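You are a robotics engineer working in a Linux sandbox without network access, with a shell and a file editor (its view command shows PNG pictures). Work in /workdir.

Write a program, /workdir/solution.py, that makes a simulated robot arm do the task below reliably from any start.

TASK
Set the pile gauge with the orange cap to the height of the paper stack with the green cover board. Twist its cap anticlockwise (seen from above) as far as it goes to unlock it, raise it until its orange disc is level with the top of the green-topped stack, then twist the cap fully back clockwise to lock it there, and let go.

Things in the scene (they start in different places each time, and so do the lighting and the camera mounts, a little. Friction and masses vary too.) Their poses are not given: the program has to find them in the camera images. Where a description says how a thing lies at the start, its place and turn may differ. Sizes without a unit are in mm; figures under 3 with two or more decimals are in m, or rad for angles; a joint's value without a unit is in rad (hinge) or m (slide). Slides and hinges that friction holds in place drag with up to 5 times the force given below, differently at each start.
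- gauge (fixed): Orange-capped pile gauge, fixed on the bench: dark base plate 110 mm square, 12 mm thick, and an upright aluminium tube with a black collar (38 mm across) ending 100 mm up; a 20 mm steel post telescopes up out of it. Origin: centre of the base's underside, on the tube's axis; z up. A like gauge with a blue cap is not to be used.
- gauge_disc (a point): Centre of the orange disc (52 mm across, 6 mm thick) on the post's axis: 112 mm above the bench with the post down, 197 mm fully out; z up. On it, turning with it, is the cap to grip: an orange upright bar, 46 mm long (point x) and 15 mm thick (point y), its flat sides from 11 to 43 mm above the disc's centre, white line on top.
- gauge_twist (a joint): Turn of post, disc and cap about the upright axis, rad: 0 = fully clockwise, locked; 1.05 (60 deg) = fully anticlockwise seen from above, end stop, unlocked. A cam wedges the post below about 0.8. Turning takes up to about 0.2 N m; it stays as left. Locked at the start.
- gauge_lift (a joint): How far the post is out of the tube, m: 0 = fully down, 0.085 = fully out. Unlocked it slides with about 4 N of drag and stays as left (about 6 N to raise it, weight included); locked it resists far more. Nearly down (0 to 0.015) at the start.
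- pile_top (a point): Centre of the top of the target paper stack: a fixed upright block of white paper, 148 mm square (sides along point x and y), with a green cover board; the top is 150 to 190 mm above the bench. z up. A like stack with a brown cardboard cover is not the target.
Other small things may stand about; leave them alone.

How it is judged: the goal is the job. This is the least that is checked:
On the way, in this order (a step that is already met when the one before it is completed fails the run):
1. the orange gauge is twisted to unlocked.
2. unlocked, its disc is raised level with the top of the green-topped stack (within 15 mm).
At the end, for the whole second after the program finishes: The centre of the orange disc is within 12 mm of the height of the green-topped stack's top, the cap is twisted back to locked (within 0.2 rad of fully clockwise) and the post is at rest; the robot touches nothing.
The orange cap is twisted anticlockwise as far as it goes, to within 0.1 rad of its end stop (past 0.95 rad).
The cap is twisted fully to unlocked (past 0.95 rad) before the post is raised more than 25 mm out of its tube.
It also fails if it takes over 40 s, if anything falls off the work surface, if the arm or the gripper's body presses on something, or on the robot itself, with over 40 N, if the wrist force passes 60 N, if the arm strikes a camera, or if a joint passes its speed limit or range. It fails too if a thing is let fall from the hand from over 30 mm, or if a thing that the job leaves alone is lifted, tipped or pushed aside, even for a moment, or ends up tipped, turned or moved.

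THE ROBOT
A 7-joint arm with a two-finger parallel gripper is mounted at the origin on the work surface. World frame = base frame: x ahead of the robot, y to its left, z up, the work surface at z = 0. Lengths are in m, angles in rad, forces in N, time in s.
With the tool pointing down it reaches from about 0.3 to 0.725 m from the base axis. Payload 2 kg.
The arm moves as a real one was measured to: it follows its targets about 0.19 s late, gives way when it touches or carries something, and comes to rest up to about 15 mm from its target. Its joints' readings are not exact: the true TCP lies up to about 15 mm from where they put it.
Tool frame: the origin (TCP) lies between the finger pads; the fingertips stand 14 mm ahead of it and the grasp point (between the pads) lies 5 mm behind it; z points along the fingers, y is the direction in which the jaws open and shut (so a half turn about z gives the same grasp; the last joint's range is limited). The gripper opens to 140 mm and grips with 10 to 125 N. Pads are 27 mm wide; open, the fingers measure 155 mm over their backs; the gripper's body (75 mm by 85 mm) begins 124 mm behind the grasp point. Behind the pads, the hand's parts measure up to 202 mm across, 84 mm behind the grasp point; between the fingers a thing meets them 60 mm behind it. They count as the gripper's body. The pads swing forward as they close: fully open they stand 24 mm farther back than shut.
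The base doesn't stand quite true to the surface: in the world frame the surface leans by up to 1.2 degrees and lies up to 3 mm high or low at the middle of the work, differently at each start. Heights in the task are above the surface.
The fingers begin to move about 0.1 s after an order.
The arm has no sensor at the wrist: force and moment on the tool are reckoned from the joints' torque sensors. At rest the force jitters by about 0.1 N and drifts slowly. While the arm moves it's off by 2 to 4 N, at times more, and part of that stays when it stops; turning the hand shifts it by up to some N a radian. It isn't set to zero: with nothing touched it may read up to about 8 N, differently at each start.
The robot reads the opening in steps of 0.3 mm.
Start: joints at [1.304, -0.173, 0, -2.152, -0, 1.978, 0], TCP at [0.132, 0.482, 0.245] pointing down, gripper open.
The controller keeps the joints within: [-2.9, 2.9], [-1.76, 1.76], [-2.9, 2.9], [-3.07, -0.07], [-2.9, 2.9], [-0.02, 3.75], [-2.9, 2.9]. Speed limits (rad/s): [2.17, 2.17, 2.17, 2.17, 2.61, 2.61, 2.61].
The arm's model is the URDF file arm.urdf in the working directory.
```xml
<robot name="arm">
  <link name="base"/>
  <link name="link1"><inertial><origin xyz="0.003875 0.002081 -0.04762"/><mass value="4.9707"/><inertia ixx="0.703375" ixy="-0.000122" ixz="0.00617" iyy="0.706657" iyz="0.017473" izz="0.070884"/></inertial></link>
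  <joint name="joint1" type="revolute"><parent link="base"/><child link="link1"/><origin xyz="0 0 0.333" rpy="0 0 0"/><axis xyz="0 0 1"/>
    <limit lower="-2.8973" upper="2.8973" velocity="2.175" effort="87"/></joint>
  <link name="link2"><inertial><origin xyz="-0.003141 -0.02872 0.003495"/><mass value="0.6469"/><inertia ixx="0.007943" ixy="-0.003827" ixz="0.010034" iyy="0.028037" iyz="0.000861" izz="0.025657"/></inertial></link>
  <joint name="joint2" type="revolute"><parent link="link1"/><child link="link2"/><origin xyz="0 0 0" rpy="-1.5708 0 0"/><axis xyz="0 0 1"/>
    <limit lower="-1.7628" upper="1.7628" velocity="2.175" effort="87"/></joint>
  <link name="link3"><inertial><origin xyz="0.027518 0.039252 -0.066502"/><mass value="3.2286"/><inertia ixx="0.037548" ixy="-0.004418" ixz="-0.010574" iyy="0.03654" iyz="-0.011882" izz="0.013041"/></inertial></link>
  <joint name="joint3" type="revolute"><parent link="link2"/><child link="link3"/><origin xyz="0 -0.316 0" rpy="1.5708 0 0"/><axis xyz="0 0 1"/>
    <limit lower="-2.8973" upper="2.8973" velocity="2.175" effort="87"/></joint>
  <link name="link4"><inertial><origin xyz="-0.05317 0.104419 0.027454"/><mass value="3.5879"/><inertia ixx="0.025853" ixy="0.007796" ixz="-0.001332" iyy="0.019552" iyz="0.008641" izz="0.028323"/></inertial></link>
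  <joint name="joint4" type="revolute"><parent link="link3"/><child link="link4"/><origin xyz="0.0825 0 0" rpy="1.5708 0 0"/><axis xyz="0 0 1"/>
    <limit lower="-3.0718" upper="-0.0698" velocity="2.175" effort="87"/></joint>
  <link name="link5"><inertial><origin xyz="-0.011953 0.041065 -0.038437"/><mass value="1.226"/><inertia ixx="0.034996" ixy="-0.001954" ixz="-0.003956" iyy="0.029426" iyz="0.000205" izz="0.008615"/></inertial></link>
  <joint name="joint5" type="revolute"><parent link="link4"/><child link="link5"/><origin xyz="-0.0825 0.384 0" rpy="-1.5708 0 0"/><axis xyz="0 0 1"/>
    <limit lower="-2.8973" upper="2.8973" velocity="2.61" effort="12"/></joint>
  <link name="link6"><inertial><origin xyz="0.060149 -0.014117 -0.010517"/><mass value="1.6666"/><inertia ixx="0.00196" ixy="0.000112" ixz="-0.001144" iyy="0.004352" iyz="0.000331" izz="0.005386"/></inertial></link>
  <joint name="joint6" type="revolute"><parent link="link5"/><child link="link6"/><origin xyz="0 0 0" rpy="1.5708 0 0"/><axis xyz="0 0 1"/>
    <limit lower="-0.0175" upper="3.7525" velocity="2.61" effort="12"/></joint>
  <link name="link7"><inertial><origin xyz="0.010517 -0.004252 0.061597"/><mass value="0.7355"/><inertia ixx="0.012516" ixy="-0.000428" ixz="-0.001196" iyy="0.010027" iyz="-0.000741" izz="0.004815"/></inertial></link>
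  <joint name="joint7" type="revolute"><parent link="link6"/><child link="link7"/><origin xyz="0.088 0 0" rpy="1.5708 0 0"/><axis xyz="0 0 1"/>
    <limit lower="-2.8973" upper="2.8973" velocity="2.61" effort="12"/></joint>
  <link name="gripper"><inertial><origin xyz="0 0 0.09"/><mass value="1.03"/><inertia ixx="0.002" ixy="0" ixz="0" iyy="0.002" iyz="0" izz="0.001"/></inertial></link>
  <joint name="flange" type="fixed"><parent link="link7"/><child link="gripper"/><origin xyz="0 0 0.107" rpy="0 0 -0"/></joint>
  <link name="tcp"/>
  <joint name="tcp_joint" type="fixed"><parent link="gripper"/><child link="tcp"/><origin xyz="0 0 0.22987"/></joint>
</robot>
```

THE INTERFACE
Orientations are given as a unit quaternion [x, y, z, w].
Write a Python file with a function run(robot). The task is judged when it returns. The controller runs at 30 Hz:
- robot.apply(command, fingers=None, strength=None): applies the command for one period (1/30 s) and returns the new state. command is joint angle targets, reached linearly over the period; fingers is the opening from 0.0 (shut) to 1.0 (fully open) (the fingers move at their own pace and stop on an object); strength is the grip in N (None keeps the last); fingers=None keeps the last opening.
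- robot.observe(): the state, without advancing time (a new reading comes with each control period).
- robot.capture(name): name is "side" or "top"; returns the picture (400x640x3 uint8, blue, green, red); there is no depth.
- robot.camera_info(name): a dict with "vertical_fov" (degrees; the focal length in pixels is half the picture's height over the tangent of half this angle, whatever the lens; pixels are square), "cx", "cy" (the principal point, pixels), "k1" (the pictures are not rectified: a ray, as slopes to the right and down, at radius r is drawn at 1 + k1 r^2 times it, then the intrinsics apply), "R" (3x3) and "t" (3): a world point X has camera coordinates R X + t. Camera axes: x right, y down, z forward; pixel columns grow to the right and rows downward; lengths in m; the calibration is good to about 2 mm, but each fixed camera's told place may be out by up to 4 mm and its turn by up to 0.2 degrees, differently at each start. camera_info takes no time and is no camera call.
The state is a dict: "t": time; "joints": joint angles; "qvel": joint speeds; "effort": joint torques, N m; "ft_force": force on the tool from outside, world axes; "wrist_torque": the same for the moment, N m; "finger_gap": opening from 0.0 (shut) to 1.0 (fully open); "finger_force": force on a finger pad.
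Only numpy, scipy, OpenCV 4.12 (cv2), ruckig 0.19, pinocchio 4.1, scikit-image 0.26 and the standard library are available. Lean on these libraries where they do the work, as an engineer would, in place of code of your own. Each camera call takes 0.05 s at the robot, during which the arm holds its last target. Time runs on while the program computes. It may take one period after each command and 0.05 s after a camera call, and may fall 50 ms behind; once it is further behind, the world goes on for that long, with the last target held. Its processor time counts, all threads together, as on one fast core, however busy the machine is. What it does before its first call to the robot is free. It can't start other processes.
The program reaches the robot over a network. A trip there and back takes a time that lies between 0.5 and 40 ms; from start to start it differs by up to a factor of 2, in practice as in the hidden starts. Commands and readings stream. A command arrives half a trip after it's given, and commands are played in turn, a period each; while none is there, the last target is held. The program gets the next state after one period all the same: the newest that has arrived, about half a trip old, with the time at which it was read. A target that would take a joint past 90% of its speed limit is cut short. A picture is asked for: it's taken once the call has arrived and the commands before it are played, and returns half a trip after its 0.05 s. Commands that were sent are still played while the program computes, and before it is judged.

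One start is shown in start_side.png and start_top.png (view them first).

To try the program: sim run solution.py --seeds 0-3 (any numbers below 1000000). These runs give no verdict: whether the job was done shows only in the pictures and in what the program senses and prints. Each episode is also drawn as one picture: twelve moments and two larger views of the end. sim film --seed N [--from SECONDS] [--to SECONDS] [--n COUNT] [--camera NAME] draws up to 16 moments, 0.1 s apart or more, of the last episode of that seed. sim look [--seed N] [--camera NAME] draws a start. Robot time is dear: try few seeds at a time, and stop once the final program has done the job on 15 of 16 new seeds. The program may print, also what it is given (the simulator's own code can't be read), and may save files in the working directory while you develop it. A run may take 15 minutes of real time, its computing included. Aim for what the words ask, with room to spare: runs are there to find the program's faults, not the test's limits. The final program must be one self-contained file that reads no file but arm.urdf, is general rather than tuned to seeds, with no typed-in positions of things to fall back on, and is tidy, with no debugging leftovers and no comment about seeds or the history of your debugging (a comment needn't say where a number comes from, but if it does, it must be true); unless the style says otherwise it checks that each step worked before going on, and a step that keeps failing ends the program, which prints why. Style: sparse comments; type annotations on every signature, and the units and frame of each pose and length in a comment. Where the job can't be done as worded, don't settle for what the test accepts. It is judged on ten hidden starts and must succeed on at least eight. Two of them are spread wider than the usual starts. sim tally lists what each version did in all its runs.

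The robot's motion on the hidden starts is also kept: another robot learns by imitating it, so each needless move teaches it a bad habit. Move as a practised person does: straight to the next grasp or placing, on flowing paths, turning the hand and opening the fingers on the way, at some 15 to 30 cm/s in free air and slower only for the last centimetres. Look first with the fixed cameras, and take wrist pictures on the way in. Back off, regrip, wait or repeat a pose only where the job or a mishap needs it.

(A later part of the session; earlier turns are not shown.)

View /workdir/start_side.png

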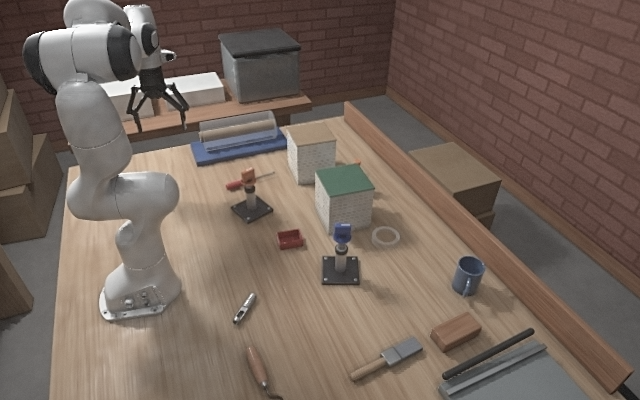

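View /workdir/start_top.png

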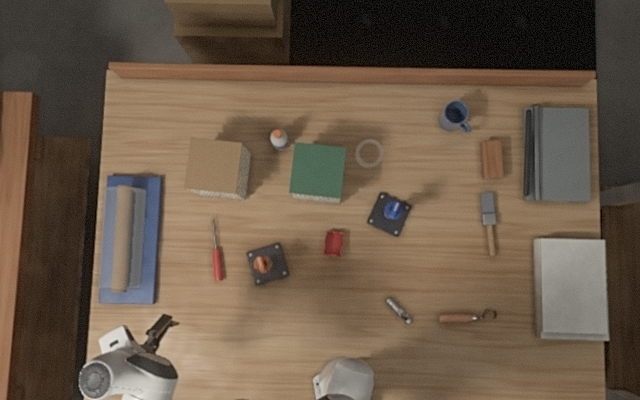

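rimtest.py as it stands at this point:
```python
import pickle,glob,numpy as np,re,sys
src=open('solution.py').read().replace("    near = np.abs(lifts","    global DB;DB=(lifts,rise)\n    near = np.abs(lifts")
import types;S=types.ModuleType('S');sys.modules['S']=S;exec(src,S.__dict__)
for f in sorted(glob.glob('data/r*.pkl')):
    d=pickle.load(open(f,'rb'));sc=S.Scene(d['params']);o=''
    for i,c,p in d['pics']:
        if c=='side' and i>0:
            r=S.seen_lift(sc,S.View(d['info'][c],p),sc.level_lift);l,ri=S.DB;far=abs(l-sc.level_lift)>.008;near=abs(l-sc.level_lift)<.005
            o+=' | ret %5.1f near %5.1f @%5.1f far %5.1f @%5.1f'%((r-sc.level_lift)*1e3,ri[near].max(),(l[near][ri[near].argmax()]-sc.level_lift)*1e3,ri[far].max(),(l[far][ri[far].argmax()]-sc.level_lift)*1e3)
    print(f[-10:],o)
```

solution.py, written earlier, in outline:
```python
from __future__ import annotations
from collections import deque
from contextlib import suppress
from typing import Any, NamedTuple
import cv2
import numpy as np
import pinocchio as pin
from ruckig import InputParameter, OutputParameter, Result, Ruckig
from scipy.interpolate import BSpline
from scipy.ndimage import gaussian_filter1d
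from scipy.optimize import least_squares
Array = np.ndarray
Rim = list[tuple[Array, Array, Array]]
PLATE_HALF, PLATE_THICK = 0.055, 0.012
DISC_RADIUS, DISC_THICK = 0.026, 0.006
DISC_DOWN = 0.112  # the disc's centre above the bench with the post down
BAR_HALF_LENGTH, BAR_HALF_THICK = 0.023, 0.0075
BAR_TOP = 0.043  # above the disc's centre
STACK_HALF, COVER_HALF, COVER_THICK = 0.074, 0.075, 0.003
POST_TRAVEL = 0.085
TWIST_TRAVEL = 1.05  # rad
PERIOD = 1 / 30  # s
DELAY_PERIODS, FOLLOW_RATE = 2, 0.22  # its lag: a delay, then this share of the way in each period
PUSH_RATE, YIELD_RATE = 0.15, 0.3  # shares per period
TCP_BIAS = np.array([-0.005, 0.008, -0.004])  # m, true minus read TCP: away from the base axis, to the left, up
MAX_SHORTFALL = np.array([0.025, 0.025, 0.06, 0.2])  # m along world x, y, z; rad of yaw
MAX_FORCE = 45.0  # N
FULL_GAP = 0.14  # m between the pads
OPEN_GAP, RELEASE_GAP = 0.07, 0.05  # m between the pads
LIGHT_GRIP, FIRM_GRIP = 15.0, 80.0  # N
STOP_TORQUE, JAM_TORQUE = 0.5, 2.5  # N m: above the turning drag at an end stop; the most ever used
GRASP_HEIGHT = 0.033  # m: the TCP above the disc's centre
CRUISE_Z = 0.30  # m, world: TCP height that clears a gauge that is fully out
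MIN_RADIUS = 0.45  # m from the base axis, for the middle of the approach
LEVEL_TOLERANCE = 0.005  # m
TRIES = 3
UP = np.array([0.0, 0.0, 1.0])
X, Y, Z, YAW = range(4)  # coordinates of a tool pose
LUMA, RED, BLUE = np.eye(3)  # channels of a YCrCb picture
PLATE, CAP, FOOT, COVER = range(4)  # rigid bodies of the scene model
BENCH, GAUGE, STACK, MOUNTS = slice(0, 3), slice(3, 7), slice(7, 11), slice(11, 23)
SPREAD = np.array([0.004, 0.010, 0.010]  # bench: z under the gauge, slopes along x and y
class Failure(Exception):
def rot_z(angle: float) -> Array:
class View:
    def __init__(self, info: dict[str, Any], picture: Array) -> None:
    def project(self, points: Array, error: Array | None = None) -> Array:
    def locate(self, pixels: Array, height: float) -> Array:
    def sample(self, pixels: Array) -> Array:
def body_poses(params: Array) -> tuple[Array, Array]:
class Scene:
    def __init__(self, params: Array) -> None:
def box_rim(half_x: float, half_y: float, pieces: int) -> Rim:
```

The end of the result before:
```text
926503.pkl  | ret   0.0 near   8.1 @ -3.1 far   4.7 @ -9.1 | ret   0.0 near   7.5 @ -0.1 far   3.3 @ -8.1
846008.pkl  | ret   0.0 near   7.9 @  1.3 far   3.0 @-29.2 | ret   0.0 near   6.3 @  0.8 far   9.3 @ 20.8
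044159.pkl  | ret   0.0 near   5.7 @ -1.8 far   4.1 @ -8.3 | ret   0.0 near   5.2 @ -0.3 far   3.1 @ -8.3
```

```bash
cd /workdir; cat solution.py tap.py > dev.py; sim run dev.py --seeds 4-9 | grep -v drawn; python rimtest.py
cat > st.py <<'E'
import pickle,glob,numpy as np,sys,cv2
import solution as S, pinocchio as pin
np.set_printoptions(precision=1,suppress=True,linewidth=200,formatter={'float':'{:5.1f}'.format})
model=pin.buildModelFromUrdf('arm.urdf');data=model.createData();TCP=model.getFrameId('tcp')
def fk(q):
    pin.framesForwardKinematics(model,data,q);return data.oMf[TCP].copy()
E=[];o=[]
for f in sorted(glob.glob('data/r*.pkl'))[-int(sys.argv[1]):]:
    d=pickle.load(open(f,'rb'));L=d['log'];sc=S.Scene(d['params'])
    seg=[];
    for l in L:
        t=l['tag'].split('/')[-1] if l['tag'].startswith('hold') else l['tag']
        if not seg or seg[-1][0]!=t:seg.append((t,[]))
        seg[-1][1].append(l)
    tw=[s for t,s in seg if t=='twist']
    if len(tw)<2: print(f,'incomplete');continue
    P=np.array([l['pose'] for l in tw[0]]);P=P[(P[:,3]-P[0,3]>.05)&(P[:,3]-P[0,3]<1.03)]
    # grip point circles the axis; across-bar offset is zero
    A=np.zeros((len(P),2,3));A[:,0,0]=A[:,1,1]=1;A[:,0,2]=np.cos(P[:,3]);A[:,1,2]=np.sin(P[:,3])
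    x=np.linalg.lstsq(A.reshape(-1,3),P[:,:2].ravel(),rcond=None)[0]
    Rb=S.rot_z(np.arctan2(sc.disc[1],sc.disc[0]));e=(sc.disc+.033*sc.lean[:,2])[:2]-x[:2];e=e@Rb[:2,:2]
    # fingertip height from the picture after release
    i,_,pic=d['pics'][-1];l=L[i-1];v=S.View(d['info']['side'],pic);M=fk(l['joints']);gap=l['finger_gap']*.14
    tip=.014-.1*(1-np.sqrt(1-(gap/.2-.05)**2));sg=np.sign((v.eye-M.translation)@M.rotation[:,1])
    dz=np.arange(-.02,.02,.00025);pts=np.array([[a,sg*(gap/2+.003),tip] for a in np.linspace(-.009,.009,7)])@M.rotation.T+M.translation+Rb@[*e,0]
    y=v.sample(v.project(pts+dz[:,None,None]*S.UP,sc.side_error))[...,0].mean(1);ez=dz[S.gaussian_filter1d(y,5,order=1).argmin()]
    E.append([*e,ez]);ap=seg[0][1][-1];sh=(tw[0][0]['pose']-ap['ref'])
    dz=(tw[1][-1]['pose'][2]-tw[0][0]['pose'][2]+sc.lift-sc.level_lift)
    F=np.array([l['ft_force']-L[0]['ft_force'] for l in L])
    print(f[-9:-4],'r %.2f'%np.hypot(*sc.disc[:2]),'err',np.array(E[-1])*1e3,'along %5.1f'%(x[2]*1e3),'shove',sh[:3]@S.rot_z(sc.yaw)*1e3,'turns',*['%.3f'%(s[-1]['pose'][3]-s[0]['pose'][3]) for s in tw],'Mz %.1f'%max(abs(l['wrist_torque'][2]) for l in L),'zmiss %.1f'%(dz*1e3),'ztw %.1f'%(1e3*(tw[0][-1]['pose'][2]-tw[0][0]['pose'][2])),'F %.0f'%np.linalg.norm(F,axis=1).max(),' '.join('%s %.1f'%(t[:2],len(s)/30) for t,s in seg))
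    row=[]
    p=d['params'].copy();p[6]=sc.level_lift;rots,org=S.body_poses(p)
    for s in [x[2] for x in d['pics'] if x[1]=='side'][-2:]:
        c=v.project(org[1]).astype(int);im=cv2.resize(s[c[1]-32:c[1]+16,c[0]-18:c[0]+18],None,fx=7,fy=7,interpolation=cv2.INTER_CUBIC);im=(255*(im/255)**.7).astype(np.uint8)
        W=[[.026*np.cos(a),.026*np.sin(a),-.003] for a in np.linspace(0,6.28,16)]+[[a*.023,b*.0075,.043] for a in(-1,1) for b in(-1,1)]
        for w in W: cv2.circle(im,tuple(((v.project(org[1]+rots[1]@w,p[17:])-c+[18.5,32.5])*7).astype(int)),1,(0,255,0),-1)
        row.append(im)
    o.append(np.hstack(row))
print(np.mean(E,0)*1e3,np.std(E,0)*1e3)
o+=[o[0]*0]*(-len(o)%4);cv2.imwrite('z.png',np.vstack([np.hstack(o[i:i+4]) for i in range(0,len(o),4)]))
E
python st.py 9
```

View /workdir/z.png

```text
seed 4: ran (11.1 s, 0.12 s of it while the program computed)
  peaks (forces smoothed over 0.04 s; joint_speed as a share of its limit): {'wrist_N': 11.68, 'joint_speed': 0.5}
  printed:
    Gauge locked at 171 mm.
    data/r1799215640268230621.pkl
seed 5: ran (11.92 s, 0.1 s of it while the program computed)
  peaks (forces smoothed over 0.04 s; joint_speed as a share of its limit): {'wrist_N': 11.08, 'joint_speed': 0.49}
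  printed:
    Gauge locked at 163 mm.
    data/r1799215637497819323.pkl
seed 6: ran (11.17 s, 0.11 s of it while the program computed)
  peaks (forces smoothed over 0.04 s; joint_speed as a share of its limit): {'wrist_N': 15.98, 'joint_speed': 0.49}
  printed:
    Gauge locked at 182 mm.
    data/r1799215638383909672.pkl
seed 7: ran (12.21 s, 0.09 s of it while the program computed)
  peaks (forces smoothed over 0.04 s; joint_speed as a share of its limit): {'wrist_N': 14.77, 'joint_speed': 0.5}
  printed:
    Gauge locked at 165 mm.
    data/r1799215642021694852.pkl
seed 8: ran (11.16 s, 0.11 s of it while the program computed)
  peaks (forces smoothed over 0.04 s; joint_speed as a share of its limit): {'wrist_N': 15.46, 'joint_speed': 0.49}
  printed:
    Gauge locked at 162 mm.
    data/r1799215667891767186.pkl
seed 9: ran (12.25 s, 0.07 s of it while the program computed)
  peaks (forces smoothed over 0.04 s; joint_speed as a share of its limit): {'wrist_N': 14.72, 'joint_speed': 0.48}
  printed:
    Gauge locked at 159 mm.
    data/r1799215672310041044.pkl
6 run
926503.pkl  | ret   0.0 near   8.1 @ -3.1 far   4.7 @ -9.1 | ret   0.0 near   7.5 @ -0.1 far   3.3 @ -8.1
846008.pkl  | ret   0.0 near   7.9 @  1.3 far   3.0 @-29.2 | ret   0.0 near   6.3 @  0.8 far   9.3 @ 20.8
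044159.pkl  | ret   0.0 near   5.7 @ -1.8 far   4.1 @ -8.3 | ret   0.0 near   5.2 @ -0.3 far   3.1 @ -8.3
819323.pkl  | ret   0.0 near   7.7 @  0.4 far   4.8 @ -9.1 | ret   0.0 near   7.4 @  0.4 far   5.0 @ 17.4
909672.pkl  | ret   0.0 near   9.5 @  2.4 far   2.7 @  8.4 | ret   0.0 near   7.6 @  3.4 far   4.7 @  8.4
230621.pkl  | ret   0.0 near   6.7 @  3.2 far   3.4 @  8.2 | ret   0.0 near   7.2 @  4.7 far   7.3 @ 10.2
694852.pkl  | ret   0.0 near   8.5 @ -0.9 far   2.9 @ -8.4 | ret   0.0 near   9.9 @  0.1 far   3.0 @ 21.1
767186.pkl  | ret   0.0 near   4.8 @ -1.8 far   3.3 @ -8.3 | ret   0.0 near   4.9 @  0.7 far   3.5 @ -8.3
041044.pkl  | ret   0.0 near  10.3 @ -1.6 far   3.2 @ -8.1 | ret   0.0 near   8.5 @ -1.1 far   2.5 @ -8.1
26503 r 0.46 err [-11.9  12.8 -14.7] along   2.1 shove [  0.3 -16.9   3.4] turns 1.140 -1.160 Mz 3.7 zmiss 1.8 ztw 0.1 F 17 ap 4.1 gr 0.7 gr 0.0 tw 2.6 sl 1.3 tw 2.6 re 0.5 re 1.0
46008 r 0.48 err [ -6.4   6.9  -1.2] along -11.1 shove [ -1.9  -2.1   1.0] turns 1.151 -1.169 Mz 3.5 zmiss 0.7 ztw 0.0 F 16 ap 3.5 gr 0.7 gr 0.0 tw 2.6 sl 1.2 tw 2.6 re 0.5 re 1.0
44159 r 0.43 err [ -8.1   6.1  -4.2] along  -4.7 shove [  0.1  -8.9   1.7] turns 1.143 -1.162 Mz 3.6 zmiss 1.1 ztw 0.2 F 20 ap 4.1 gr 0.7 gr 0.0 tw 2.6 sl 1.3 tw 2.6 re 0.5 re 1.0
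19323 r 0.42 err [-11.2   7.2  -5.7] along  -7.8 shove [ -1.5   0.3   1.4] turns 1.050 -1.080 Mz 1.0 zmiss 0.9 ztw 0.0 F 14 ap 4.0 gr 0.7 tw 1.5 ra 1.1 tw 1.8 op 0.2 sh 1.0
09672 r 0.50 err [ -7.9  10.5  -2.7] along  -5.1 shove [ -1.4  -0.8   1.8] turns 1.058 -1.070 Mz 1.5 zmiss 2.6 ztw 0.1 F 19 ap 3.4 gr 0.7 tw 1.5 ra 1.1 tw 1.6 op 0.2 sh 1.0
30621 r 0.50 err [ -9.4  10.9  -6.7] along  -7.6 shove [ -2.3   0.8   1.4] turns 1.056 -1.077 Mz 1.5 zmiss 1.9 ztw 0.1 F 15 ap 3.2 gr 0.7 tw 1.5 ra 1.1 tw 1.7 op 0.2 sh 1.0
94852 r 0.46 err [-11.2   4.8  -4.2] along  -6.5 shove [ -0.0   2.5   1.8] turns 1.059 -1.081 Mz 1.2 zmiss -0.8 ztw 0.0 F 14 ap 4.2 gr 0.7 tw 1.5 ra 1.2 tw 1.7 op 0.2 sh 1.0
67186 r 0.46 err [-11.4   4.0  -6.2] along  -8.3 shove [ -1.4   3.3   1.8] turns 1.055 -1.071 Mz 1.1 zmiss -1.3 ztw 0.1 F 18 ap 3.2 gr 0.7 tw 1.5 ra 1.2 tw 1.6 op 0.2 sh 1.0
41044 r 0.59 err [-11.2  14.8 -14.7] along   3.3 shove [  3.3  -8.9   2.5] turns 1.049 -1.065 Mz 1.2 zmiss -1.3 ztw -0.0 F 19 ap 4.5 gr 0.7 tw 1.4 ra 1.2 tw 1.5 op 0.2 sh 1.0
[ -9.9   8.6  -6.7] [  1.9   3.5   4.6]
```

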